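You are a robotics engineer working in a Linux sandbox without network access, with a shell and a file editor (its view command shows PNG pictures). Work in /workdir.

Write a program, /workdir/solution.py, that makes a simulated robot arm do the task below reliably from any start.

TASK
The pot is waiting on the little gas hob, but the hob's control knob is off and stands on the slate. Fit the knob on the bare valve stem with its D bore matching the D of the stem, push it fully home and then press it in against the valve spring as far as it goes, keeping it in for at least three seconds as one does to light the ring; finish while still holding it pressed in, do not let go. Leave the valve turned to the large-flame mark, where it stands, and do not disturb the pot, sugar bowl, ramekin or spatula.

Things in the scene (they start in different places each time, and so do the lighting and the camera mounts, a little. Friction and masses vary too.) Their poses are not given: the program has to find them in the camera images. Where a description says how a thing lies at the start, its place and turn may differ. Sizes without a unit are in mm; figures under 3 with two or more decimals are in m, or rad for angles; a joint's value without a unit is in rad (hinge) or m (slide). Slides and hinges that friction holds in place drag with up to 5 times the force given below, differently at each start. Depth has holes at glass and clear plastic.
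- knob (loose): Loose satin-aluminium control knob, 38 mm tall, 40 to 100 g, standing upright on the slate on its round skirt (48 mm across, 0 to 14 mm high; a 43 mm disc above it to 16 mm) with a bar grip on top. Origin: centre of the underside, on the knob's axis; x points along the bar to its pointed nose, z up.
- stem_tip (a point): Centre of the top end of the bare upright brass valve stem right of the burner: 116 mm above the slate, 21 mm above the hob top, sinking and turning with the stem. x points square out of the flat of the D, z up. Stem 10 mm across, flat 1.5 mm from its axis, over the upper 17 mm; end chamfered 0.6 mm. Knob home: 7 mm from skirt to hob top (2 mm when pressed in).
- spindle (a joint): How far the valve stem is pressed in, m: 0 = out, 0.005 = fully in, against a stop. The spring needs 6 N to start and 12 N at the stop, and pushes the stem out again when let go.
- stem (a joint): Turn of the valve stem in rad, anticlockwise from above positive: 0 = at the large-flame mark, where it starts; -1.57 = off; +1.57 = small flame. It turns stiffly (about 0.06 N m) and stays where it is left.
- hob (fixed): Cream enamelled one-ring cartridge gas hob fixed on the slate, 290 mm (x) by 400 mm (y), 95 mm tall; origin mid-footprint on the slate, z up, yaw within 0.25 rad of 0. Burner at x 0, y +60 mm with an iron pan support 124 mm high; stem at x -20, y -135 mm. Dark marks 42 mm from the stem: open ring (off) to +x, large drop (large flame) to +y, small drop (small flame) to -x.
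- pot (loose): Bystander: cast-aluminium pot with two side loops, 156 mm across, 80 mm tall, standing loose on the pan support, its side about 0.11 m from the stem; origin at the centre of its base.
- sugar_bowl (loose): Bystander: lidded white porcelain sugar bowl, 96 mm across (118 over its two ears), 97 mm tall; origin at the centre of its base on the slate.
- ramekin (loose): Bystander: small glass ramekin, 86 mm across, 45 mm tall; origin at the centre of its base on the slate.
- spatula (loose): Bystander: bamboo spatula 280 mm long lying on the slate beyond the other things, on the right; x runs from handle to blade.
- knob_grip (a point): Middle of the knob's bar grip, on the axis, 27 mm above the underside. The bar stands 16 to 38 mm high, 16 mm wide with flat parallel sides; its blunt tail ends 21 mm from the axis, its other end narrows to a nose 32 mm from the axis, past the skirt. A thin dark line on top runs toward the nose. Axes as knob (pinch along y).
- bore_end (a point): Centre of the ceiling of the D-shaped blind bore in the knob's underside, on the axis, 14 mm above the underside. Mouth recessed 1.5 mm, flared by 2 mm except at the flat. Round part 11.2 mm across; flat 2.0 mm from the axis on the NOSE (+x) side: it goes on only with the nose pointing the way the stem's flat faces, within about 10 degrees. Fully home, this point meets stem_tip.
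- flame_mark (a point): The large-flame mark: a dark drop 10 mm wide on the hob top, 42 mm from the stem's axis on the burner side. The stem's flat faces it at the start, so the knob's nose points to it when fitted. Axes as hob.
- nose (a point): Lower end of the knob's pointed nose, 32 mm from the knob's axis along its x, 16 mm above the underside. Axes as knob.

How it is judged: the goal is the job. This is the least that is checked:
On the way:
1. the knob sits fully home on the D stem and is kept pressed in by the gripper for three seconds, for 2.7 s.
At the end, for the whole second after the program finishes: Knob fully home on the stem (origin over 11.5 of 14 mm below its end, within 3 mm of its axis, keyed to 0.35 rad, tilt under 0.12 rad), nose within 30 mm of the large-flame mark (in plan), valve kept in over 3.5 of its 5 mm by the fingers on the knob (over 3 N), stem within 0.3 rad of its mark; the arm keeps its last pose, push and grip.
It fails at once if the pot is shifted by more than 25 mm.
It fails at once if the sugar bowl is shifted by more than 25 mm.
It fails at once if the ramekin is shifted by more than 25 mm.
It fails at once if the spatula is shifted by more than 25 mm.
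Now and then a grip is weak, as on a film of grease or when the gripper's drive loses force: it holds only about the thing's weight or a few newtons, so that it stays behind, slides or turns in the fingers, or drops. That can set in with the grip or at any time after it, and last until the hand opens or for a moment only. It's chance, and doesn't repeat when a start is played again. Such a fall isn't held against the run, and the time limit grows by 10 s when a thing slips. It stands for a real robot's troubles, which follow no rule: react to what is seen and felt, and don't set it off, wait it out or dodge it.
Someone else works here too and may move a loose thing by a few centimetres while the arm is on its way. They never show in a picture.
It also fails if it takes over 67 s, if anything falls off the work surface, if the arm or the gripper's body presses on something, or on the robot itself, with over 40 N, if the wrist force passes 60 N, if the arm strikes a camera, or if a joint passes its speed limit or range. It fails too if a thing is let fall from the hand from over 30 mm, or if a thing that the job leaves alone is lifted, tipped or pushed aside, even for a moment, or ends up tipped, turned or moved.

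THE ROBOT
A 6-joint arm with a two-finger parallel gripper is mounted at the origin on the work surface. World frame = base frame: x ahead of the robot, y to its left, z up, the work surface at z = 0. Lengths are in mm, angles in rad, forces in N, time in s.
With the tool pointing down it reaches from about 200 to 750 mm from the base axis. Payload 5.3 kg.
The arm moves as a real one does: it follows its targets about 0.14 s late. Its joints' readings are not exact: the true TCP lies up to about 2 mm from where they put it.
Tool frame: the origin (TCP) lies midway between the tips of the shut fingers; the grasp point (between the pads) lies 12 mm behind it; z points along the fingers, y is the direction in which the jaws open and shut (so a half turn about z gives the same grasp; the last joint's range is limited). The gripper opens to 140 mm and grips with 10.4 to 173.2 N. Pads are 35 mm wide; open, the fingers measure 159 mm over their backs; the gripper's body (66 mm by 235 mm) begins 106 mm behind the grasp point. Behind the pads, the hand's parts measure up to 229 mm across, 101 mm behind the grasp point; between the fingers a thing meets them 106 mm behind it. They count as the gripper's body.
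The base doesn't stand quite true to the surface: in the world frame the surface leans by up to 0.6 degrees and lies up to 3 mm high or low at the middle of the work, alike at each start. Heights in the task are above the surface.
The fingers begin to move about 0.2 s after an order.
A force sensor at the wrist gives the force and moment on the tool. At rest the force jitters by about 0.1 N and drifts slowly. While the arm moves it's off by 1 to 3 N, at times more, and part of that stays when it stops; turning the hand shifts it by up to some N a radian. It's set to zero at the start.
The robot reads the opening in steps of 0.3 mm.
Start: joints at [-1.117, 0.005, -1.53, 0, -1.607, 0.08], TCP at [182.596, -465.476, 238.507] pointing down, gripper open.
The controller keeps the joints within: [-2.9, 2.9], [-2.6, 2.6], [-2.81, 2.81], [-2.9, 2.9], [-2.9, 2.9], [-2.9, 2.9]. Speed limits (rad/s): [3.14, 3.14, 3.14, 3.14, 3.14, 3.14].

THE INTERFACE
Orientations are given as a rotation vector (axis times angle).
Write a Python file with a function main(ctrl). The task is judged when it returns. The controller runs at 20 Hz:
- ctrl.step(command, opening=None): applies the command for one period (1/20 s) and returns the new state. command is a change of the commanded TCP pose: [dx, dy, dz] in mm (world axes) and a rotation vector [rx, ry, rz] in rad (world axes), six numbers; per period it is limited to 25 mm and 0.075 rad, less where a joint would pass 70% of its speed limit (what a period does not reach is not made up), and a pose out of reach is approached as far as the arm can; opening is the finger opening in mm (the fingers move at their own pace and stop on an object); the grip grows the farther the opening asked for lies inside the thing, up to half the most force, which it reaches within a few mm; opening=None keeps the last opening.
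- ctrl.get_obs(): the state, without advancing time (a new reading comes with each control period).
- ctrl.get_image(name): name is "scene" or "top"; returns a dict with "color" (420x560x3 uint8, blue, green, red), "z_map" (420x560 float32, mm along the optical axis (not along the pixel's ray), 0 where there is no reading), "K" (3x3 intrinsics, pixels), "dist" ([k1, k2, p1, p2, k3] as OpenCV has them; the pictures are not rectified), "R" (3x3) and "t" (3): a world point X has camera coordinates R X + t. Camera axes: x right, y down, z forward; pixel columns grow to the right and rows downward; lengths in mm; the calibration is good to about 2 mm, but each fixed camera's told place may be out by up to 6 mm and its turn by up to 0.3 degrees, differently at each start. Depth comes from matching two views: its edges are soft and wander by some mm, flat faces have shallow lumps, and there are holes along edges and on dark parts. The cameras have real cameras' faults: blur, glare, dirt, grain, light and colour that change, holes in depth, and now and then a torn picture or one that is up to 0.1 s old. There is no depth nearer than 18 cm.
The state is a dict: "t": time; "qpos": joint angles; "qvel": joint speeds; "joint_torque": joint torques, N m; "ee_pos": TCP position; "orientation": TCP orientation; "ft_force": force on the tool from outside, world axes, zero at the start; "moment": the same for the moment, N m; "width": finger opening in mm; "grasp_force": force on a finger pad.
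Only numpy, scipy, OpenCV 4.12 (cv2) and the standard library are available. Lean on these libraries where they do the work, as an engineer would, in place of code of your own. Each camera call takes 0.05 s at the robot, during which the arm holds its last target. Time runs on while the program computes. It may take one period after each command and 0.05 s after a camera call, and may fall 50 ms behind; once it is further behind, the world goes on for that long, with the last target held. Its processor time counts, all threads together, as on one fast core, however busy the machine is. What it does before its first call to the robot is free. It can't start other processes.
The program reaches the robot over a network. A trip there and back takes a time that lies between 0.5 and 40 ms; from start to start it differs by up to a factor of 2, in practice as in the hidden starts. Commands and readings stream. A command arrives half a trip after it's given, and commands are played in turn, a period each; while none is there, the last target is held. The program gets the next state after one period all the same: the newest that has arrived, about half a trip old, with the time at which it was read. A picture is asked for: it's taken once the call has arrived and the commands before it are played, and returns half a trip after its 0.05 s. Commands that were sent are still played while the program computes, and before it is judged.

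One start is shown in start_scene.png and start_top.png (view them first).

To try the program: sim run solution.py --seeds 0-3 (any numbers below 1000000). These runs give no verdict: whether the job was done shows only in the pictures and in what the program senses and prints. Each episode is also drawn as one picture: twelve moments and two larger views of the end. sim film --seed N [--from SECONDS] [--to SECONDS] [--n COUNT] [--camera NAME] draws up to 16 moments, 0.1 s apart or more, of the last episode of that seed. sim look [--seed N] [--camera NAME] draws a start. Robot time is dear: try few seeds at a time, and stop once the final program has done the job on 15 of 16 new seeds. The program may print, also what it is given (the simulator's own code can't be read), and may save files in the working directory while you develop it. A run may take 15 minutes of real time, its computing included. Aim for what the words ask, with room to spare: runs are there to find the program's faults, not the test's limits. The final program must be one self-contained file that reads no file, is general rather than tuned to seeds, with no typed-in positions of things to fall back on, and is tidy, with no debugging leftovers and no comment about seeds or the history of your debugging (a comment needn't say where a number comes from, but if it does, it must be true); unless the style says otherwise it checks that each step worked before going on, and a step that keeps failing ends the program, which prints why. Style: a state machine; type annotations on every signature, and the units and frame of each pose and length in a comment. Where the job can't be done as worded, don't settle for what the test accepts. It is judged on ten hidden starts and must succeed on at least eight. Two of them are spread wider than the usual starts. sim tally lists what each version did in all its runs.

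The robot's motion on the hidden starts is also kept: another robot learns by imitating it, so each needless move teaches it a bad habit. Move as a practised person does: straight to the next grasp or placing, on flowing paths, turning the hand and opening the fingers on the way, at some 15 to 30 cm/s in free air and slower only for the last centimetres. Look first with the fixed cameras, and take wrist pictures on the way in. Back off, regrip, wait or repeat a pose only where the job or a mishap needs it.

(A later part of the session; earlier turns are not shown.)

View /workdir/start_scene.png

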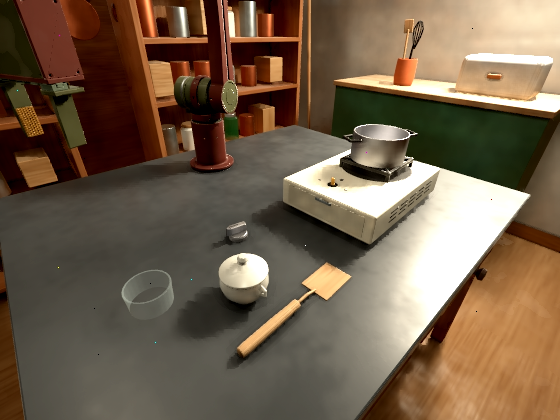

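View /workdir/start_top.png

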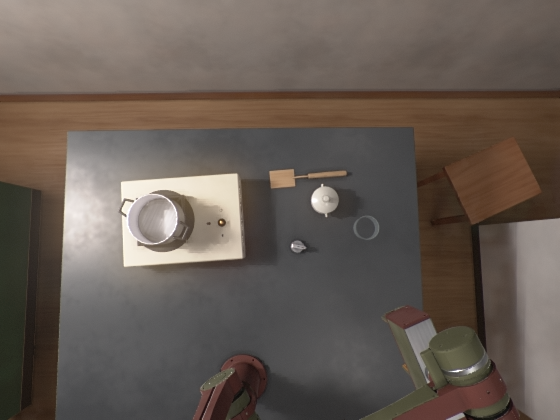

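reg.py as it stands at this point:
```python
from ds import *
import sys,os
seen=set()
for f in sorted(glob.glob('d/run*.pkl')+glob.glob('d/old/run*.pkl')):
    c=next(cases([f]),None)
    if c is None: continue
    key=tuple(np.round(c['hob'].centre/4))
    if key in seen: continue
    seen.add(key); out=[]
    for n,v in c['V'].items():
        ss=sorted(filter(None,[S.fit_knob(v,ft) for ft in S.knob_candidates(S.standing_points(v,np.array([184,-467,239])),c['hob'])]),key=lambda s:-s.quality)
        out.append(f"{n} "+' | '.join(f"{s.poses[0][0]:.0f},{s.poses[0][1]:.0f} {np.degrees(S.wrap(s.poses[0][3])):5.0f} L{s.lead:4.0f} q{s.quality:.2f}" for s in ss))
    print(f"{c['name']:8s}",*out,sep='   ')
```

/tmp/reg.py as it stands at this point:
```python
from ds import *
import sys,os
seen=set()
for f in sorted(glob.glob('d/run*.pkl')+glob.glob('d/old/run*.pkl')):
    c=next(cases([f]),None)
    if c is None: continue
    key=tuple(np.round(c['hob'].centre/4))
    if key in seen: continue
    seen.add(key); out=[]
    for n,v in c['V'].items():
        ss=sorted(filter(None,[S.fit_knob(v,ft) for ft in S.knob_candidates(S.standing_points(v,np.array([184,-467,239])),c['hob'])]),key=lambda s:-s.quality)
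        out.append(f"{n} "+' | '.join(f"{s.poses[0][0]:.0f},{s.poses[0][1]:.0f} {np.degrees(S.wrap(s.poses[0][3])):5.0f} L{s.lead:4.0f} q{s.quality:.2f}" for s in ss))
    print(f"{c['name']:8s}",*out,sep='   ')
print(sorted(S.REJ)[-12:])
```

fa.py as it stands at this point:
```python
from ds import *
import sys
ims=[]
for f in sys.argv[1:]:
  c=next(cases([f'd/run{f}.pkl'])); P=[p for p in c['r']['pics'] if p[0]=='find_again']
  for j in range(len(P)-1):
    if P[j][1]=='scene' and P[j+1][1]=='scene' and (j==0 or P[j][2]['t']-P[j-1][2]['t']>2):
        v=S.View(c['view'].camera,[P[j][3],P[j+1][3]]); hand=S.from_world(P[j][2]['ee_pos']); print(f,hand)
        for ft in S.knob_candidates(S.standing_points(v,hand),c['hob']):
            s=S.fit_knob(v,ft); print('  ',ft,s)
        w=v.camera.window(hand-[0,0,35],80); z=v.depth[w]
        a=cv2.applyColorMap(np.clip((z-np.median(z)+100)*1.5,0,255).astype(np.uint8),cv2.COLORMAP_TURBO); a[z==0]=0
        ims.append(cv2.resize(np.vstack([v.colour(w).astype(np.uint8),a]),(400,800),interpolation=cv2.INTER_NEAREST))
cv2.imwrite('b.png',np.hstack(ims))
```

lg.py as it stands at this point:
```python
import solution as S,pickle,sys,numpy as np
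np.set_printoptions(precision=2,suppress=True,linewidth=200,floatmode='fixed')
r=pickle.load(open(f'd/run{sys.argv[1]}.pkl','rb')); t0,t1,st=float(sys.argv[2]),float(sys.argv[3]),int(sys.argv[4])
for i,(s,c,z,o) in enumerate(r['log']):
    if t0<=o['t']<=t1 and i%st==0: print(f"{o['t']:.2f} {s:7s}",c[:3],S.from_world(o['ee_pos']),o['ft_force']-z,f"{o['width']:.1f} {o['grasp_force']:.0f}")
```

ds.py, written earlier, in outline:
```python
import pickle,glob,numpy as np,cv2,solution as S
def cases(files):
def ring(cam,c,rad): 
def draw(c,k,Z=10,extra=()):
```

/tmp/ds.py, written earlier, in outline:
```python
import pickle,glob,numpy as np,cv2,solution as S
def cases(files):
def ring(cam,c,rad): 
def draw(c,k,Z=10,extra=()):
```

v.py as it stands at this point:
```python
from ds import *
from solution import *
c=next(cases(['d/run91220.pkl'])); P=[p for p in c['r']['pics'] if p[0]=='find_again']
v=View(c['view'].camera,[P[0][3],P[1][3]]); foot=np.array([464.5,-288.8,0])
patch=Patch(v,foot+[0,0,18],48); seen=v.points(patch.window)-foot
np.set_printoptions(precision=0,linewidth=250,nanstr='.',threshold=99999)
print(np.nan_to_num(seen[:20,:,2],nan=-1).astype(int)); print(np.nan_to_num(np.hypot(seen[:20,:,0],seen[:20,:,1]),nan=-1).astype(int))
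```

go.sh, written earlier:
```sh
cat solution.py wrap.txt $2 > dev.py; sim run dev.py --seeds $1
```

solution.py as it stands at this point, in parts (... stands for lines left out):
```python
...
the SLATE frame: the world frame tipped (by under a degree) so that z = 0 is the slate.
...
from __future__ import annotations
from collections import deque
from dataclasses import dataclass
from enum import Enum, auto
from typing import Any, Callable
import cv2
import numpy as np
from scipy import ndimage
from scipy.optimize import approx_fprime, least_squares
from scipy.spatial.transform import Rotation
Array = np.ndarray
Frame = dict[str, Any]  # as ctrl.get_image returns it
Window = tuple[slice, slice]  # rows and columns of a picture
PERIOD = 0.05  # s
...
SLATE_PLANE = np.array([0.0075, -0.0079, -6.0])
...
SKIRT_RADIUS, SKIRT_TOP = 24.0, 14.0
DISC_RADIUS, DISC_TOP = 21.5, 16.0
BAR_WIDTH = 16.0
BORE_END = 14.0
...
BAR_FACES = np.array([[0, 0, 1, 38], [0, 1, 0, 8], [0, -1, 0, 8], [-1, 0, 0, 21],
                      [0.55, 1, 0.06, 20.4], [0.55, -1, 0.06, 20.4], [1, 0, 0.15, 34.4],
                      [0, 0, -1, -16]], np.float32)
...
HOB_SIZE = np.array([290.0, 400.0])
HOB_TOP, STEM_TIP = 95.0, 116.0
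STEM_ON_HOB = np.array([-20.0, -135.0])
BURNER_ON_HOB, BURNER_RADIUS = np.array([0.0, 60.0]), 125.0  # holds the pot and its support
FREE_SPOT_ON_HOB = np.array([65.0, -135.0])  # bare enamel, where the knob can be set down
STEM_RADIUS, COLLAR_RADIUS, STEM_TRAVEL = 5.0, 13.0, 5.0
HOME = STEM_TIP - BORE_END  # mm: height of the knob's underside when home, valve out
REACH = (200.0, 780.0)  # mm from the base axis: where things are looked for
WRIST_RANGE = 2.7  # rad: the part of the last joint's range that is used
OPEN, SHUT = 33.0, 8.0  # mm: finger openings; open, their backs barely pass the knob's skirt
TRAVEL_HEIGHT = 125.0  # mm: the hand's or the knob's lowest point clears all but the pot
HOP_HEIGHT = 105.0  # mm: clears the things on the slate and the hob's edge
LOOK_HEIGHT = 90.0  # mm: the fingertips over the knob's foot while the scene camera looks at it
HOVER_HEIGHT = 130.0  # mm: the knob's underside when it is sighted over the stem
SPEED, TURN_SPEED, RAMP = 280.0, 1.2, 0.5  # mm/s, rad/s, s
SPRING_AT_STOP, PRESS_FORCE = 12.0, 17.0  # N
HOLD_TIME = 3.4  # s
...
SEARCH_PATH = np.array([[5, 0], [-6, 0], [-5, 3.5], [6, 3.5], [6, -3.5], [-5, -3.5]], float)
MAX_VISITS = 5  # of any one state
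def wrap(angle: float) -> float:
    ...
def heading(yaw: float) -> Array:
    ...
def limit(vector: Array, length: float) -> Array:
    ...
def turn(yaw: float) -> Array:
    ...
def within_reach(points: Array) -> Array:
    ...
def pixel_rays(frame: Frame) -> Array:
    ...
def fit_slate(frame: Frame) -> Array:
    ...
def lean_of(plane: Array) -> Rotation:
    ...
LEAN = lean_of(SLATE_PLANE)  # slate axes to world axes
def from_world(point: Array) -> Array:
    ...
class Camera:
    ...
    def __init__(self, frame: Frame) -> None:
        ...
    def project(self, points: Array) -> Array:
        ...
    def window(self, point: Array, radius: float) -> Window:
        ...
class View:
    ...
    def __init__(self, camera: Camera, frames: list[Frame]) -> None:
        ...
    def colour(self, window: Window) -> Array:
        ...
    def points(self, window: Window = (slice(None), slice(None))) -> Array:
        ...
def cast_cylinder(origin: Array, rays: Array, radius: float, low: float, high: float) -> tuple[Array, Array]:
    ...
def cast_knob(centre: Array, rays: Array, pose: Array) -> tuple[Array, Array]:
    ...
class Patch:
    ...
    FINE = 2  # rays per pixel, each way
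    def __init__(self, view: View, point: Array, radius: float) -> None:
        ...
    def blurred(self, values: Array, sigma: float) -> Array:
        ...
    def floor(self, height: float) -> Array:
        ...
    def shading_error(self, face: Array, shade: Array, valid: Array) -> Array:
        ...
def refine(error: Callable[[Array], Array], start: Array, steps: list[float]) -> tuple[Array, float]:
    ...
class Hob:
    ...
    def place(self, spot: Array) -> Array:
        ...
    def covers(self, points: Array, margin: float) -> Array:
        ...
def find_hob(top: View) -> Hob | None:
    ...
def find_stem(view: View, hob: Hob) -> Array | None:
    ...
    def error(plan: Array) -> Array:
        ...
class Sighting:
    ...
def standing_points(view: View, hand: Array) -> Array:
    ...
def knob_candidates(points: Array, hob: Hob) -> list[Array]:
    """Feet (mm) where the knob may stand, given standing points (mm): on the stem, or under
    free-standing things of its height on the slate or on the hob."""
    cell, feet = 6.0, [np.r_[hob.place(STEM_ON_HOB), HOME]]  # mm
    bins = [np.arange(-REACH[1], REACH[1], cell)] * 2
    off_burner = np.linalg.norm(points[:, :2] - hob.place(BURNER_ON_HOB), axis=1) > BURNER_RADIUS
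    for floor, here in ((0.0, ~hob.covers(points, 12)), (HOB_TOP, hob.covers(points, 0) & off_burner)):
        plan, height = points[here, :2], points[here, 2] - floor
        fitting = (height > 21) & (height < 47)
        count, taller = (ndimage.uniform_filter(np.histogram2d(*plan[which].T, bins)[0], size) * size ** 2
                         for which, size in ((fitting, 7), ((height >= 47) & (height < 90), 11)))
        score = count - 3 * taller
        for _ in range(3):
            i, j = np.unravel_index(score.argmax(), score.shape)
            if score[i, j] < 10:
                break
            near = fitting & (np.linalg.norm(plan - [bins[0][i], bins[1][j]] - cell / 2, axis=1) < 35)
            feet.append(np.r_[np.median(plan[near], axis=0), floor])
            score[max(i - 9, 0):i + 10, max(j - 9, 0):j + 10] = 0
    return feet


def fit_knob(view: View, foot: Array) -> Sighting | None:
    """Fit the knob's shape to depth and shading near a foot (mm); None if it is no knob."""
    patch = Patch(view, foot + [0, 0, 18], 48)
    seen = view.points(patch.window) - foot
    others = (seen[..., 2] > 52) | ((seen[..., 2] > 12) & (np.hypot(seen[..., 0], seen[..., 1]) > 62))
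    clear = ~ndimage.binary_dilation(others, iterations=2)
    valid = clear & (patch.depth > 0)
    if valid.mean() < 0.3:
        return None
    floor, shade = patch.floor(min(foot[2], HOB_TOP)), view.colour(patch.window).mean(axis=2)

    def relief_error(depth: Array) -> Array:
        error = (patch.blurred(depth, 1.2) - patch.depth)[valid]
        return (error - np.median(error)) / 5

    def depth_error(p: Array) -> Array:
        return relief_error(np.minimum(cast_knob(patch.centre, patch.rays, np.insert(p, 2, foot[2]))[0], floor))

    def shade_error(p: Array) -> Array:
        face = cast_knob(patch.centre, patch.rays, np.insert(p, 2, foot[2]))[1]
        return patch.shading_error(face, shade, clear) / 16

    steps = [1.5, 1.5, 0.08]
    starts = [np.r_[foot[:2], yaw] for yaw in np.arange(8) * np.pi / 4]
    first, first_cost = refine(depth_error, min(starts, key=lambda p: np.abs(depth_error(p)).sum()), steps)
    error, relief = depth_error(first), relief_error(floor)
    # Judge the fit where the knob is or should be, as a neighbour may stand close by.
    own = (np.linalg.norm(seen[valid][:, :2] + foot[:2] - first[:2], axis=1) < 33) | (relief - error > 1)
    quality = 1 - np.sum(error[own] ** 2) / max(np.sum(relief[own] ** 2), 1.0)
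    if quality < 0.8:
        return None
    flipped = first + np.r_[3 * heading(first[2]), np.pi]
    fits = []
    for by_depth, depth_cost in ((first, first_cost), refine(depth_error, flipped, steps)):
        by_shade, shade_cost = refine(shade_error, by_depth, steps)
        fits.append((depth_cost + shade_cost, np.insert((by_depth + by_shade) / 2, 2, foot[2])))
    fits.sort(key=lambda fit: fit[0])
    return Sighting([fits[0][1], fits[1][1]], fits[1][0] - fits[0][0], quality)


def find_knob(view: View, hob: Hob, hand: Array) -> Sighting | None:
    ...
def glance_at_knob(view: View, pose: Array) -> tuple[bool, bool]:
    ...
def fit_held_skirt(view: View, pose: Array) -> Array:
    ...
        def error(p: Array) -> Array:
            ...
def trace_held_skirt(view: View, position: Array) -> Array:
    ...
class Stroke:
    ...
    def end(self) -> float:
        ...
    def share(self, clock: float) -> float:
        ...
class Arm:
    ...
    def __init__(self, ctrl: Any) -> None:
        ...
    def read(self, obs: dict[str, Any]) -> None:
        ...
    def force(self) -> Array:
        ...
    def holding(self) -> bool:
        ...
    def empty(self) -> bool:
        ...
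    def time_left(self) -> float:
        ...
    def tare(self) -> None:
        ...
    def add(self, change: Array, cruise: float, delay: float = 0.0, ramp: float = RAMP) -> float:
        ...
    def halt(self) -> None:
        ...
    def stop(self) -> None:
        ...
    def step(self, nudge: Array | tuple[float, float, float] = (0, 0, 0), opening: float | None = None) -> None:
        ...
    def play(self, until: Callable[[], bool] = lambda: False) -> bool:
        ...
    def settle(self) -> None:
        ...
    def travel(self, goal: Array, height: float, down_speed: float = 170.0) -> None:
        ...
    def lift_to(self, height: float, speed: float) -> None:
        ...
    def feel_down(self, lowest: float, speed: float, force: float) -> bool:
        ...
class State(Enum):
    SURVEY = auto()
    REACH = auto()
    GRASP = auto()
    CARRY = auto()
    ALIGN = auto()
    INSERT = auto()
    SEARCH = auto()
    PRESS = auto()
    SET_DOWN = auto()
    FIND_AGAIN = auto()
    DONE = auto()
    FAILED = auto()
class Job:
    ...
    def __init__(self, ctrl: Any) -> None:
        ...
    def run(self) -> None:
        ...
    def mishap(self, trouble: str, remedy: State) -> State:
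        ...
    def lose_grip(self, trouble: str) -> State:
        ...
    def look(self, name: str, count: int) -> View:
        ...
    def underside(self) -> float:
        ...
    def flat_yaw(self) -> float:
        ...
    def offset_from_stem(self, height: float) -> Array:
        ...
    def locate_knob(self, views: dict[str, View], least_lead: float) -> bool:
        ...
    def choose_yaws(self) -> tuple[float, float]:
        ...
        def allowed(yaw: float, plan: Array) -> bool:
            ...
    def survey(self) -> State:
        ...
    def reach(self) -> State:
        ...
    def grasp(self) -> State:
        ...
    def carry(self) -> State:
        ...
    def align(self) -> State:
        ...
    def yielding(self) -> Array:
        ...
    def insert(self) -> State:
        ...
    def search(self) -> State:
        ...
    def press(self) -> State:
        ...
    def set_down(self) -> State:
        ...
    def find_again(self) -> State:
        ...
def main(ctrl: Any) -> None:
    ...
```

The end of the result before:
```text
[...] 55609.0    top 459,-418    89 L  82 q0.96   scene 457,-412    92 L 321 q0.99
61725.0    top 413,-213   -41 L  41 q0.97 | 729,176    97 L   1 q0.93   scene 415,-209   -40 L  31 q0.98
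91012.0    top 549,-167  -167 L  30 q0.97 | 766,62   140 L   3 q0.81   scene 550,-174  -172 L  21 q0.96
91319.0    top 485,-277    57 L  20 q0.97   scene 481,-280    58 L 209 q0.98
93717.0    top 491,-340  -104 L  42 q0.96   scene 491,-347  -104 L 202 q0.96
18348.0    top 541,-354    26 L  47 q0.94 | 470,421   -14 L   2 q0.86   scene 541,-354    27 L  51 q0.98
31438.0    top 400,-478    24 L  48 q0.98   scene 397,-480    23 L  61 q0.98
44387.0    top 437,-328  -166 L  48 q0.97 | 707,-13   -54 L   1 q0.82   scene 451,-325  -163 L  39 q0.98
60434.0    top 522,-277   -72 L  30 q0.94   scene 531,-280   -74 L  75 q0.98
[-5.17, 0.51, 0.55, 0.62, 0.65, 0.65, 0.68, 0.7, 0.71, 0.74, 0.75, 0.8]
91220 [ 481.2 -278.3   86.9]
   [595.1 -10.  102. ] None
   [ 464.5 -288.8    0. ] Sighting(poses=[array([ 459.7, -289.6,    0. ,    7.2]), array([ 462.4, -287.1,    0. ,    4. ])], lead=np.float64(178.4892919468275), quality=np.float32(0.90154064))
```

```bash
cd /workdir; python3 - <<'E'
s=open('solution.py').read()
def cut(a,b,new):
    global s
    i=s.index(a); j=s.index(b,i); s=s[:i]+new+s[j:]
cut("    def relief_error(","    def shade_error(",'''    def modelled_depth(p: Array) -> Array:
        """Depth (mm) per pixel with the knob at p = [x, y, yaw]."""
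        return patch.blurred(np.minimum(cast_knob(patch.centre, patch.rays, np.insert(p, 2, foot[2]))[0], floor), 1.2)

    def depth_error(p: Array) -> Array:
        error = (modelled_depth(p) - patch.depth)[valid]
        return (error - np.median(error)) / 5

''')
cut("    error, relief = depth_error(first)","    flipped =",'''    # Judge the fit only where the knob is or should be, as a neighbour may stand close by.
    model, bare = modelled_depth(first), patch.blurred(floor, 1.2)
    covered = bare - model > 5
    own = valid & (covered | (np.linalg.norm(seen[..., :2] + foot[:2] - first[:2], axis=-1) < 33))
    if np.sum(covered & valid) < 0.7 * covered.sum() or not own.any():
        return None
    quality = float(1 - np.sum((model - patch.depth)[own] ** 2) / np.sum((bare - patch.depth)[own] ** 2))
    if quality < 0.8:
        return None
''')
s=s.replace("~hob.covers(points, 12)","~hob.covers(points, 18)")
open('solution.py','w').write(s)
E
sed 's/if quality < 0.8:/if quality < 0.8:\n        REJ.append(round(float(quality),2))/; s/^PERIOD = /REJ=[]\nPERIOD = /' solution.py > /tmp/solution.py;  python3 /tmp/reg.py; python3 fa.py 91220 61627 44387 18348 old/../../d/old/run52558 2>&1 | cut -c1-200 | head -20
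```

```text
0.0        top 506,-327   167 L  54 q0.96   scene 503,-325   169 L  66 q0.99
1.0        top 540,-362   -23 L  80 q0.97   scene 531,-365   -18 L 205 q0.98
12444.0    top 436,-290  -118 L  31 q0.96   scene 438,-289  -108 L 244 q0.97
2.0        top 670,-242   106 L  48 q0.88   scene 677,-249   104 L 127 q0.98
30181.0    top 443,-244    93 L  57 q0.97   scene 444,-247    92 L 115 q0.97
37166.0    top 441,-240   -29 L  74 q0.95   scene 450,-236   -34 L  71 q0.98
42306.0    top 552,-326    44 L  44 q0.97   scene 556,-330    51 L 333 q0.95
47327.0    top 602,-160   -90 L  36 q0.96   scene 604,-162   -88 L 121 q0.98
52558.0    top 593,-207   158 L  47 q0.98   scene 590,-208   156 L 128 q0.97
54270.0    top 358,-360  -133 L  21 q0.90   scene 365,-363  -136 L 159 q0.98
55609.0    top 459,-418    89 L  82 q0.96   scene 457,-412    92 L 321 q0.99
61725.0    top 413,-213   -41 L  41 q0.98   scene 415,-209   -40 L  31 q0.99
91012.0    top 549,-167  -167 L  30 q0.97   scene 550,-174  -172 L  21 q0.96
91319.0    top 485,-277    57 L  20 q0.98   scene 481,-280    58 L 209 q0.98
93717.0    top 491,-340  -104 L  42 q0.96   scene 491,-347  -104 L 202 q0.96
18348.0    top 541,-354    26 L  47 q0.93   scene 541,-354    27 L  51 q0.98
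31438.0    top 400,-478    24 L  48 q0.98   scene 397,-480    23 L  61 q0.97
44387.0    top 437,-328  -166 L  48 q0.98   scene 451,-325  -163 L  39 q0.99
60434.0    top 522,-277   -72 L  30 q0.89   scene 531,-280   -74 L  75 q0.99
[-37.02, -36.16, -35.37, -34.53, -34.5, -29.08, -28.32, -26.43, -25.38, -24.33, -13.97, -3.13]
91220 [ 481.2 -278.3   86.9]
   [595.1 -10.  102. ] None
   [ 464.5 -288.8    0. ] Sighting(poses=[array([ 459.7, -289.6,    0. ,    7.2]), array([ 462.4, -287.1,    0. ,    4. ])], lead=np.float64(178.4892919468275), quality=0.906948447227478)
61627 [ 414.4 -211.1   91. ]
   [564.7  56.9 102. ] None
   [ 433.3 -202.9    0. ] Sighting(poses=[array([ 423.1, -195. ,    0. ,    5.7]), array([ 425.4, -196.8,    0. ,    2.5])], lead=np.float64(5.096816431631396), quality=0.9869619607925415)
44387 [ 444.4 -326.2   88.5]
   [541.1   6.8 102. ] None
   [ 472.4 -331.4    0. ] Sighting(poses=[array([ 469.2, -328.7,    0. ,    3.4]), array([ 467.2, -329.2,    0. ,    6.6])], lead=np.float64(45.90436548550463), quality=0.9942209124565125)
18348 [ 541.4 -354.2   91.4]
   [516.9  43.6 102. ] None
   [ 577.6 -337.7    0. ] Sighting(poses=[array([ 571.7, -337.2,    0. ,    6.7]), array([ 574.9, -335.8,    0. ,    3.6])], lead=np.float64(136.7312449381218), quality=0.9794039726257324)
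   [ 454.  -309.9    0. ] None
Traceback (most recent call last):
  File "/workdir/fa.py", line 5, in <module>
    c=next(cases([f'd/run{f}.pkl'])); P=[p for p in c['r']['pics'] if p[0]=='find_again']
  File "/workdir/ds.py", line 5, in cases
    r=pickle.load(open(f,'rb')); P=r['pics']
                  ~~~~^^^^^^^^
FileNotFoundError: [Errno 2] No such file or directory: 'd/runold/../../d/old/run52558.pkl'
```

```bash
cd /workdir; sed -i 's/    if quality < 0.8:/    if quality < 0.75:/' solution.py; cat > inj2.txt <<'E'
MODE=__MODE__
def _drop(j):
    if hasattr(j,'_d'): return
    j._d=1; sp=j.ctrl; f=sp.step; n=[0]
    def st(cmd,opening=None):
        a=j.arm
        if n[0] or (MODE==0 and a.target[2]>19) or (MODE==1 and np.linalg.norm(a.pose[:2]-j.knob[:2])>40) or (MODE==2 and np.linalg.norm(a.pose[:2]-j.stem)<50):
            n[0]+=1
            if n[0]==1: opening=19
            if n[0]==7: opening=8; sp.step=f
        return f(cmd,opening)
    sp.step=st
def _flip(j):
    if not hasattr(j,'_d'): j._d=1; j.knob[3]+=np.pi
if MODE<3: DEV['carry']=_drop
else: DEV['reach']=_flip
E
mv d/run*.pkl d/old/; i=0; for s in 19 20 21 22; do sed "s/__MODE__/$i/" inj2.txt > /tmp/i.txt; sh go.sh $s /tmp/i.txt | cut -c1-170; i=$((i+1)); done
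```

```text
seed 19: ran (18.57 s, 0.45 s of it while the program computed)
  peaks (forces smoothed over 0.04 s; joint_speed as a share of its limit): {'wrist_N': 24.71, 'joint_speed': 0.34}
  printed:
     0.87 survey     pose [ 184.3 -467.1  239.    -1.2] F [0. 0. 0.] w 140.2 g 0 under 239.0 (array([ 478.6, -404. ,    0. ]), 71, array([516.3,  66.1]), array([-2.2, -0.
     2.62 reach      pose [ 469.  -404.1  117.9   -1.9] F [-0.6  0.9 -1.3] w 32.9 g 0 under 117.9 
     3.92 grasp      pose [ 478.8 -404.3   17.1   -1.9] F [ 0.  -0.2  1. ] w 15.6 g 87 under 0.0 
    4.6 s: the knob slipped out of the fingers; next FIND_AGAIN
     4.62 carry      pose [ 477.6 -400.6   99.3   -1.9] F [ 0.5 -0.3  0.5] w 12.3 g 0 under 82.1 
     5.46 find_again pose [ 480.  -383.4  145.2   -1.9] F [-0.1 -0.3 -0.4] w 32.9 g 0 under 128.1 (array([ 476.8, -403.4,    0. ]), 65, array([516.3,  66.1]), array([-2.2
     6.25 reach      pose [ 478.4 -401.5   96.5   -2. ] F [-0.6 -0.2 -1.6] w 32.9 g 0 under 79.4 
     7.40 grasp      pose [ 477.  -403.7   17.1   -2. ] F [ 1.2 -0.6  0.9] w 15.6 g 87 under 0.0 
    10.45 carry      pose [516.6  65.2 148.1  -1.8] F [-0.4  0.2 -0.7] w 15.6 g 87 under 131.0 
    11.53 align      pose [516.7  69.2 140.   -1.8] F [-0.2  0.2 -0.1] w 15.6 g 87 under 122.9 ('aim', array([517. ,  68.8]))
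    13.15 insert     pose [516.9  68.2 123.8  -1.8] F [-3.1  0.3  6.2] w 15.6 g 87 under 106.7 
    17.23 press      pose [517.   68.3 118.9  -1.8] F [-7.7 -0.  24.4] w 15.6 g 87 under 101.8 
    Done: the knob is home and held pressed in.
    run 16260
seed 19 drawn, picture: /workdir/pics/film_37_19.png
1 run
seed 20: ran (27.61 s, 1.09 s of it while the program computed)
  peaks (forces smoothed over 0.04 s; joint_speed as a share of its limit): {'wrist_N': 9.93, 'joint_speed': 0.23}; upsets: ['knob was moved 26 mm at 1.8 s']
  printed:
     0.83 survey     pose [ 184.3 -467.1  239.    -1.2] F [0. 0. 0.] w 140.2 g 0 under 239.0 (array([ 489.8, -361.5,    0. ]), 2, array([535.5,  13.4]), array([-3. ,  2.9
    2.7 s: the knob has been moved; next FIND_AGAIN
     2.74 reach      pose [ 484.3 -361.9  114.2    0. ] F [-0.3  1.1 -0.2] w 32.9 g 0 under 114.2 
     3.37 find_again pose [ 490.7 -361.4   87.6    0. ] F [-0.  -0.3  0.1] w 32.9 g 0 under 87.6 (array([ 468. , -350.2,    0. ]), 2, array([535.5,  13.4]), array([-3. , 
     4.25 reach      pose [ 471.6 -350.1   90.9    0. ] F [-0.6 -0.4  0.2] w 32.9 g 0 under 90.9 
     5.40 grasp      pose [ 468.1 -350.6   17.1    0. ] F [ 0.3 -0.6 -1. ] w 15.6 g 87 under 0.0 
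    7.0 s: the knob slipped out of the fingers; next FIND_AGAIN
     7.00 carry      pose [ 508.6 -139.9  155.7    0.9] F [-0.1 -1.2  1.7] w 11.8 g 0 under 138.6 
    11.93 find_again pose [ 183.8 -463.1  242.    -1.2] F [-0.4  0.3 -0. ] w 32.9 g 0 under 224.9 (array([739.6, -47.6,   0. ]), -84, array([535.5,  13.4]), array([-3. , 
    15.06 reach      pose [735.2 -49.  110.8  -1.5] F [0.1 0.2 0.1] w 32.9 g 0 under 93.8 
    17.0 s: the fingers got no firm grip on the bar; next FIND_AGAIN
    16.96 grasp      pose [740.  -47.9  17.3  -1.5] F [-1.1  0.2  8.5] w 24.4 g 79 under 0.2 
    18.31 find_again pose [739.3 -47.9  89.1  -1.5] F [-0.9 -1.  -0.7] w 32.9 g 0 under 72.0 (array([742.5, -48.9,   0. ]), -78, array([535.5,  13.4]), array([-3. ,  2.9]
    19.14 reach      pose [744.  -48.  101.3  -1.4] F [-0.8 -0.7  2.4] w 32.9 g 0 under 84.2 
    20.9 s: the fingers got no firm grip on the bar; next FIND_AGAIN
    20.94 grasp      pose [742.7 -49.4  17.4  -1.4] F [ 0.2 -0.7  5.5] w 24.1 g 71 under 0.3 
    22.32 find_again pose [742.2 -50.   89.4  -1.4] F [ 0.2 -0.1 -1.4] w 32.9 g 0 under 72.3 (array([744.9, -47.5,   0. ]), -79, array([535.5,  13.4]), array([-3. ,  2.9]
    23.11 reach      pose [745.4 -49.3 101.4  -1.4] F [ 0.2  0.6 -0. ] w 32.9 g 0 under 84.4 
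    25.0 s: the fingers got no firm grip on the bar; next FIND_AGAIN
    24.96 grasp      pose [745.2 -47.1  17.2  -1.4] F [ 1.2 -0.2  8.4] w 24.4 g 74 under 0.1 
    26.29 find_again pose [744.6 -47.7  89.   -1.4] F [ 0.2 -0.2 -0.9] w 32.9 g 0 under 71.9 (array([747.4, -45. ,   0. ]), -79, array([535.5,  13.4]), array([-3. ,  2.9]
    Giving up at REACH: the fingers got no firm grip on the bar.
    run 35533
seed 20 drawn, picture: /workdir/pics/film_38_20.png
1 run
seed 21: ran (51.62 s, 1.03 s of it while the program computed)
  peaks (forces smoothed over 0.04 s; joint_speed as a share of its limit): {'wrist_N': 28.95, 'joint_speed': 0.41}
  printed:
     0.84 survey     pose [ 184.4 -467.1  239.    -1.2] F [0. 0. 0.] w 140.2 g 0 under 239.0 (array([ 392., -351.,    0.]), 1, array([538.,  34.]), array([-4.6,  1.8]))
     2.48 reach      pose [ 389.9 -354.1  114.9   -0. ] F [0.4 0.7 1.5] w 32.9 g 0 under 114.9 
     3.73 grasp      pose [ 392.1 -351.4   17.1    0. ] F [-0.9 -1.  -1.1] w 15.6 g 87 under 0.0 
     6.47 carry      pose [537.   33.  147.4   1.4] F [-0.  -0.3 -0.1] w 11.8 g 0 under 130.3 
    6.8 s: the knob slipped out of the fingers; next FIND_AGAIN
     6.78 align      pose [538.1  33.3 147.7   1.4] F [-0.3 -0.3 -0.1] w 7.9 g 0 under 130.6 
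    11.47 find_again pose [ 184.9 -463.9  243.    -1.2] F [ 0.  -0.5 -0.4] w 32.9 g 0 under 225.9 (array([498.8,  63.7,  95. ]), 40, array([538.,  34.]), array([-4.6,  1.
    14.32 reach      pose [497.1  61.7 171.7  -2.4] F [-0.2  1.6  0.4] w 32.9 g 0 under 154.6 
    16.2 s: the fingers got no firm grip on the bar; next FIND_AGAIN
    16.17 grasp      pose [500.7  61.5 115.   -2.4] F [ 0.8  2.3 28.8] w 20.6 g 83 under 97.9 
    21.18 find_again pose [ 185.5 -463.6  243.4   -1.2] F [-0.2 -1.9  0.3] w 32.9 g 0 under 226.3 (array([498.1,  64.6,  95. ]), 46, array([538.,  34.]), array([-4.6,  1.
    24.01 reach      pose [496.3  62.4 171.7  -2.3] F [-0.3 -0.7  0.1] w 32.9 g 0 under 154.6 
    25.8 s: the fingers got no firm grip on the bar; next FIND_AGAIN
    25.81 grasp      pose [500.3  63.4 113.6  -2.3] F [-1.   0.8 24.6] w 21.8 g 79 under 96.5 
    30.86 find_again pose [ 185.5 -463.6  243.3   -1.2] F [-0.4 -1.3  0.4] w 32.9 g 0 under 226.2 (array([497.8,  66. ,  95. ]), 55, array([538.,  34.]), array([-4.6,  1.
    33.69 reach      pose [495.6  63.7 172.   -2.2] F [-0.4 -0.7 -0.3] w 32.9 g 0 under 154.9 
    35.5 s: the fingers got no firm grip on the bar; next FIND_AGAIN
    35.49 grasp      pose [500.2  64.9 113.7  -2.2] F [ 0.7  1.3 25.4] w 21.8 g 82 under 96.6 
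    40.55 find_again pose [ 185.4 -463.7  243.1   -1.2] F [-0.5 -1.5 -0. ] w 32.9 g 0 under 226.0 (array([496.7,  65.2,  95. ]), 56, array([538.,  34.]), array([-4.6,  1.
    43.39 reach      pose [494.8  63.  171.7  -2.2] F [-0.9 -0.5  0.8] w 32.9 g 0 under 154.6 
    45.2 s: the fingers got no firm grip on the bar; next FIND_AGAIN
    45.19 grasp      pose [496.9  65.1 112.2  -2.2] F [-4.8  1.9 13. ] w 25.3 g 69 under 95.1 
    50.25 find_again pose [ 184.  -464.5  243.3   -1.2] F [ 0.1 -1.4 -0.2] w 32.9 g 0 under 226.2 (array([494.3,  68.1,  95. ]), 61, array([538.,  34.]), array([-4.6,  1.
    Giving up at REACH: the fingers got no firm grip on the bar.
    run 38039
seed 21 drawn, picture: /workdir/pics/film_39_21.png
1 run
seed 22: ran (20.12 s, 0.36 s of it while the program computed)
  peaks (forces smoothed over 0.04 s; joint_speed as a share of its limit): {'wrist_N': 24.18, 'joint_speed': 0.49}
  printed:
     0.84 survey     pose [ 184.4 -467.1  239.    -1.2] F [0. 0. 0.] w 140.2 g 0 under 239.0 (array([ 488.4, -404.7,    0. ]), -5, array([550.1, -19.1]), array([1.5, 3.2]
     2.62 reach      pose [ 481.9 -404.3  114.3   -0.1] F [0.8 1.  0. ] w 32.9 g 0 under 114.3 
     3.92 grasp      pose [ 488.6 -405.1   17.1   -0.1] F [-1.5 -1.3 -0.2] w 15.6 g 87 under 0.0 
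     6.67 carry      pose [550.1 -19.8 148.3  -1.5] F [-0.1  0.  -0.5] w 15.6 g 87 under 131.2 
     7.78 align      pose [554.4 -17.  133.9  -1.5] F [-0.1  0.2 -0.1] w 15.6 g 87 under 116.7 ('aim', array([554.4, -16.9]))
    8.5 s: the stem is not in the bore yet; next SEARCH
     8.53 insert     pose [554.8 -16.9 130.7  -1.5] F [-1.  -0.2  6. ] w 15.6 g 87 under 113.5 
     8.98 search     pose [551.5 -17.3 125.1  -1.5] F [ 0.1 -9.5  4.9] w 15.6 g 87 under 108.0 
    9.4 s: the stem is not in the bore yet; next SEARCH
     9.43 insert     pose [551.4 -17.3 124.8  -1.5] F [-0.4 -9.1  5.8] w 15.6 g 87 under 107.7 
    13.18 search     pose [551.5 -17.6 123.1  -1.5] F [-0.7  1.7 -0.9] w 15.6 g 87 under 106.0 
    13.98 insert     pose [551.4 -17.5 123.1  -1.5] F [-2.  -1.2  5.5] w 15.6 g 87 under 106.0 
    18.78 press      pose [551.5 -17.5 113.7  -1.5] F [-7.6 -0.1 23.6] w 15.6 g 87 under 96.5 
    Done: the knob is home and held pressed in.
    run 50110
seed 22 drawn, picture: /workdir/pics/film_40_22.png
1 run
```

```bash
cd /workdir; python3 lg.py 50110 8.3 15.5 2; python3 lg.py 16260 7.3 11 2 | awk '$NF<80'; cat > v.py <<'E'
from ds import *
ims=[]
for f,X in (('35533',[740,-48,20]),('38039',[498,64,110])):
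    r=pickle.load(open(f'd/run{f}.pkl','rb')); P=[p for p in r['pics'] if p[0]=='find_again']
    i=[k for k,p in enumerate(P) if p[1]=='top'][0]
    for g in (P[i:i+3],P[i+3:i+6]):
        v=S.View(S.Camera(g[0][3]),[p[3] for p in g]); w=v.camera.window(np.array(X,float),70)
        ims.append(cv2.resize(v.colour(w),(400,400),interpolation=cv2.INTER_CUBIC).clip(0,255).astype(np.uint8))
cv2.imwrite('a.png',np.hstack(ims))
E
python3 v.py; sim tally | tail -7
```

View /workdir/a.png

View /workdir/pics/film_38_20.png

```text
8.58 search  [553.93 -16.42 126.92] [554.82 -16.93 129.02] [-1.93 -0.56  7.48] 15.6 87
8.68 search  [552.95 -15.42 126.67] [554.78 -16.94 128.76] [-0.96 -0.11  8.08] 15.6 87
8.78 search  [552.12 -15.11 126.56] [553.62 -17.05 127.51] [-2.94 -3.49  8.00] 15.6 87
8.88 search  [551.60 -14.90 126.86] [552.18 -17.19 126.18] [-2.55 -7.02  8.24] 15.6 87
8.98 search  [551.62 -17.28 127.16] [551.46 -17.29 125.08] [ 0.06 -9.48  5.01] 15.6 87
9.08 insert  [551.64 -17.87 125.76] [551.40 -17.27 125.03] [ 0.62 -9.44  2.63] 15.6 87
9.18 insert  [551.66 -18.47 124.36] [551.43 -17.28 124.80] [-0.40 -9.02  5.82] 15.6 87
9.53 search  [551.55 -19.26 123.98] [551.45 -17.42 123.47] [-1.34 -4.77  6.94] 15.6 87
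9.63 search  [551.33 -20.03 123.64] [551.43 -17.50 123.24] [-1.14 -1.49  6.25] 15.6 87
9.73 search  [551.24 -18.63 123.39] [551.40 -17.62 122.82] [-1.14  2.71  6.19] 15.6 87
9.83 search  [551.16 -17.24 123.26] [551.39 -17.63 122.46] [-0.61  2.65  6.52] 15.6 87
9.93 search  [551.07 -15.84 123.23] [551.38 -17.63 122.21] [-0.26  2.77  6.65] 15.6 87
10.03 search  [550.99 -14.44 123.27] [551.37 -17.59 122.03] [0.16 0.48 7.00] 15.6 87
10.13 search  [550.92 -13.04 123.37] [551.36 -17.36 121.94] [ 1.06 -7.12  7.15] 15.6 87
10.23 search  [551.03 -13.84 123.48] [551.35 -17.28 121.92] [ 1.09 -9.26  6.86] 15.6 87
10.33 search  [551.11 -14.63 123.59] [551.36 -17.28 121.94] [ 0.64 -9.14  7.07] 15.6 87
10.43 search  [551.18 -15.43 123.70] [551.36 -17.27 121.94] [ 0.77 -9.02  6.98] 15.6 87
10.53 search  [551.25 -16.23 123.81] [551.36 -17.28 121.93] [ 0.66 -9.25  6.98] 15.6 87
10.63 search  [551.32 -17.02 123.92] [551.35 -17.28 121.94] [ 0.79 -8.97  6.97] 15.6 87
10.73 search  [551.39 -17.82 124.03] [551.35 -17.28 121.93] [ 0.72 -9.20  7.10] 15.6 87
10.83 search  [551.45 -18.62 124.14] [551.33 -17.35 121.91] [ 0.68 -6.11  7.00] 15.6 87
10.93 search  [551.47 -18.32 124.26] [551.34 -17.50 121.93] [ 0.70 -1.26  6.88] 15.6 87
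11.03 search  [551.40 -16.92 124.37] [551.33 -17.54 121.91] [0.69 0.52 6.89] 15.6 87
11.13 search  [551.33 -15.52 124.49] [551.35 -17.55 121.92] [0.66 0.46 6.93] 15.6 87
11.23 search  [551.26 -14.12 124.60] [551.34 -17.53 121.92] [0.63 0.48 6.94] 15.6 87
11.33 search  [551.19 -12.72 124.72] [551.36 -17.37 121.93] [ 0.56 -6.07  7.04] 15.6 87
11.43 search  [551.26 -13.52 124.83] [551.36 -17.22 121.95] [  0.51 -11.24   6.84] 15.6 87
11.53 search  [551.29 -14.32 124.94] [551.36 -17.24 121.95] [  0.19 -10.13   6.85] 15.6 87
11.63 search  [551.31 -15.12 125.04] [551.36 -17.24 121.95] [  0.08 -10.08   6.89] 15.6 87
11.73 search  [551.32 -15.92 125.14] [551.37 -17.23 121.96] [  0.20 -10.05   6.89] 15.6 87
11.83 search  [551.34 -16.72 125.25] [551.37 -17.25 121.96] [  0.19 -10.07   6.94] 15.6 87
11.93 search  [551.36 -17.52 125.35] [551.36 -17.24 121.95] [ 0.01 -9.97  7.04] 15.6 87
12.03 search  [551.36 -18.32 125.46] [551.35 -17.33 121.94] [ 0.03 -6.63  7.16] 15.6 87
12.13 search  [551.97 -19.07 125.56] [551.36 -17.47 121.95] [ 0.07 -1.67  7.03] 15.6 87
12.23 search  [553.19 -19.75 125.67] [551.36 -17.60 121.93] [0.03 2.89 6.77] 15.6 87
12.33 search  [553.81 -19.69 125.78] [551.34 -17.72 121.92] [-0.24  6.35  6.61] 15.6 87
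12.43 search  [553.56 -18.96 125.87] [551.56 -17.76 122.23] [-7.40  7.45  6.38] 15.6 87
12.53 search  [552.99 -18.40 125.88] [551.60 -17.74 122.26] [-7.60  7.41  6.32] 15.6 87
12.63 search  [552.42 -17.84 125.90] [551.60 -17.74 122.25] [-7.60  7.49  6.24] 15.6 87
12.73 search  [551.85 -17.28 125.91] [551.58 -17.75 122.25] [-7.56  7.43  6.22] 15.6 87
12.83 search  [551.28 -16.72 125.93] [551.59 -17.75 122.25] [-7.47  7.38  6.36] 15.6 87
12.93 search  [550.71 -16.16 125.94] [551.59 -17.75 122.24] [-7.46  7.41  6.20] 15.6 87
13.03 search  [550.13 -15.61 125.94] [551.65 -17.75 122.74] [-10.31   7.27   5.46] 15.6 87
13.13 search  [549.45 -15.19 125.76] [551.61 -17.63 123.11] [-5.31  3.31  1.65] 15.6 87
13.23 insert  [551.59 -17.58 125.06] [551.39 -17.58 123.23] [ 1.17  0.84 -4.15] 15.6 87
13.33 insert  [551.62 -17.54 123.66] [551.39 -17.58 123.23] [ 0.81  1.10 -3.10] 15.6 87
13.43 insert  [551.66 -17.50 122.26] [551.39 -17.57 123.24] [ 0.86  0.91 -3.09] 15.6 87
13.53 insert  [551.68 -17.47 120.86] [551.39 -17.57 123.23] [ 0.86  0.97 -3.14] 15.6 87
13.63 insert  [551.71 -17.43 119.46] [551.38 -17.56 123.22] [ 0.73  0.62 -2.96] 15.6 87
13.73 insert  [551.74 -17.50 118.06] [551.41 -17.50 123.08] [-2.00 -1.17  5.54] 15.6 87
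14.08 press   [551.68 -17.50 117.16] [551.48 -17.53 121.24] [-3.82 -0.17  7.43] 15.6 87
14.18 press   [551.55 -17.51 116.26] [551.46 -17.54 120.91] [-4.05 -0.10  8.03] 15.6 87
14.28 press   [551.41 -17.51 115.38] [551.46 -17.53 120.29] [-4.01 -0.19  8.44] 15.6 87
14.38 press   [551.30 -17.52 114.50] [551.43 -17.52 119.49] [-3.48 -0.11  6.81] 15.6 87
14.48 press   [551.22 -17.52 113.60] [551.41 -17.52 118.70] [-3.10 -0.03  7.43] 15.6 87
14.58 press   [551.19 -17.52 112.70] [551.42 -17.51 118.01] [-3.18 -0.06  8.31] 15.6 87
14.68 press   [551.19 -17.52 111.84] [551.41 -17.51 117.36] [-3.50 -0.17  8.82] 15.6 87
14.78 press   [551.15 -17.52 111.05] [551.41 -17.51 116.74] [-3.86 -0.42  9.55] 15.6 87
14.88 press   [551.09 -17.53 110.32] [551.42 -17.51 116.15] [-4.24 -0.57 10.17] 15.6 87
14.98 press   [550.99 -17.55 109.65] [551.42 -17.51 115.60] [-4.15 -0.33 10.89] 15.6 87
15.08 press   [550.95 -17.55 109.06] [551.42 -17.51 115.04] [-4.21 -0.41 10.63] 15.6 87
15.18 press   [550.89 -17.56 108.40] [551.41 -17.49 114.49] [-3.58 -0.48 10.66] 15.6 87
15.28 press   [550.88 -17.56 107.77] [551.42 -17.49 114.00] [-4.04 -0.58 11.12] 15.6 87
15.38 press   [550.85 -17.56 107.32] [551.42 -17.49 113.75] [-5.61 -0.19 16.80] 15.6 87
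15.48 press   [550.83 -17.56 107.22] [551.45 -17.50 113.68] [-7.05 -0.08 21.38] 15.6 87
7.30 grasp   [ 476.81 -403.38   16.50] [ 476.95 -403.70   17.13] [0.09 0.12 0.95] 32.6 0
8.20 carry   [ 480.37 -361.06  155.48] [ 474.75 -394.70  123.49] [-0.46 -1.78  1.22] 15.9 9
8.30 carry   [ 482.62 -334.23  157.11] [ 477.19 -380.29  142.00] [-0.91 -1.42  2.43] 15.9 5
version 6, dev.py: 9 runs, on seeds 5,8-14; peak wrist force 50 N, highest fall 0 mm, largest shift of a thing to be left alone 0 mm
version 7, dev.py: 6 runs, on seeds 8-9,15-18; peak wrist force 27 N, highest fall 0 mm, largest shift of a thing to be left alone 0 mm
version 8, dev.py: 1 runs, on seeds 19; peak wrist force 25 N, highest fall 0 mm, largest shift of a thing to be left alone 0 mm
version 9, dev.py: 1 runs, on seeds 20; peak wrist force 10 N, highest fall 47 mm, largest shift of a thing to be left alone 23 mm
version 10, dev.py: 1 runs, on seeds 21; peak wrist force 29 N, highest fall 13 mm, largest shift of a thing to be left alone 0 mm
version 11, dev.py: 1 runs, on seeds 22; peak wrist force 24 N, highest fall 0 mm, largest shift of a thing to be left alone 0 mm
The program as it stands hasn't run.
```

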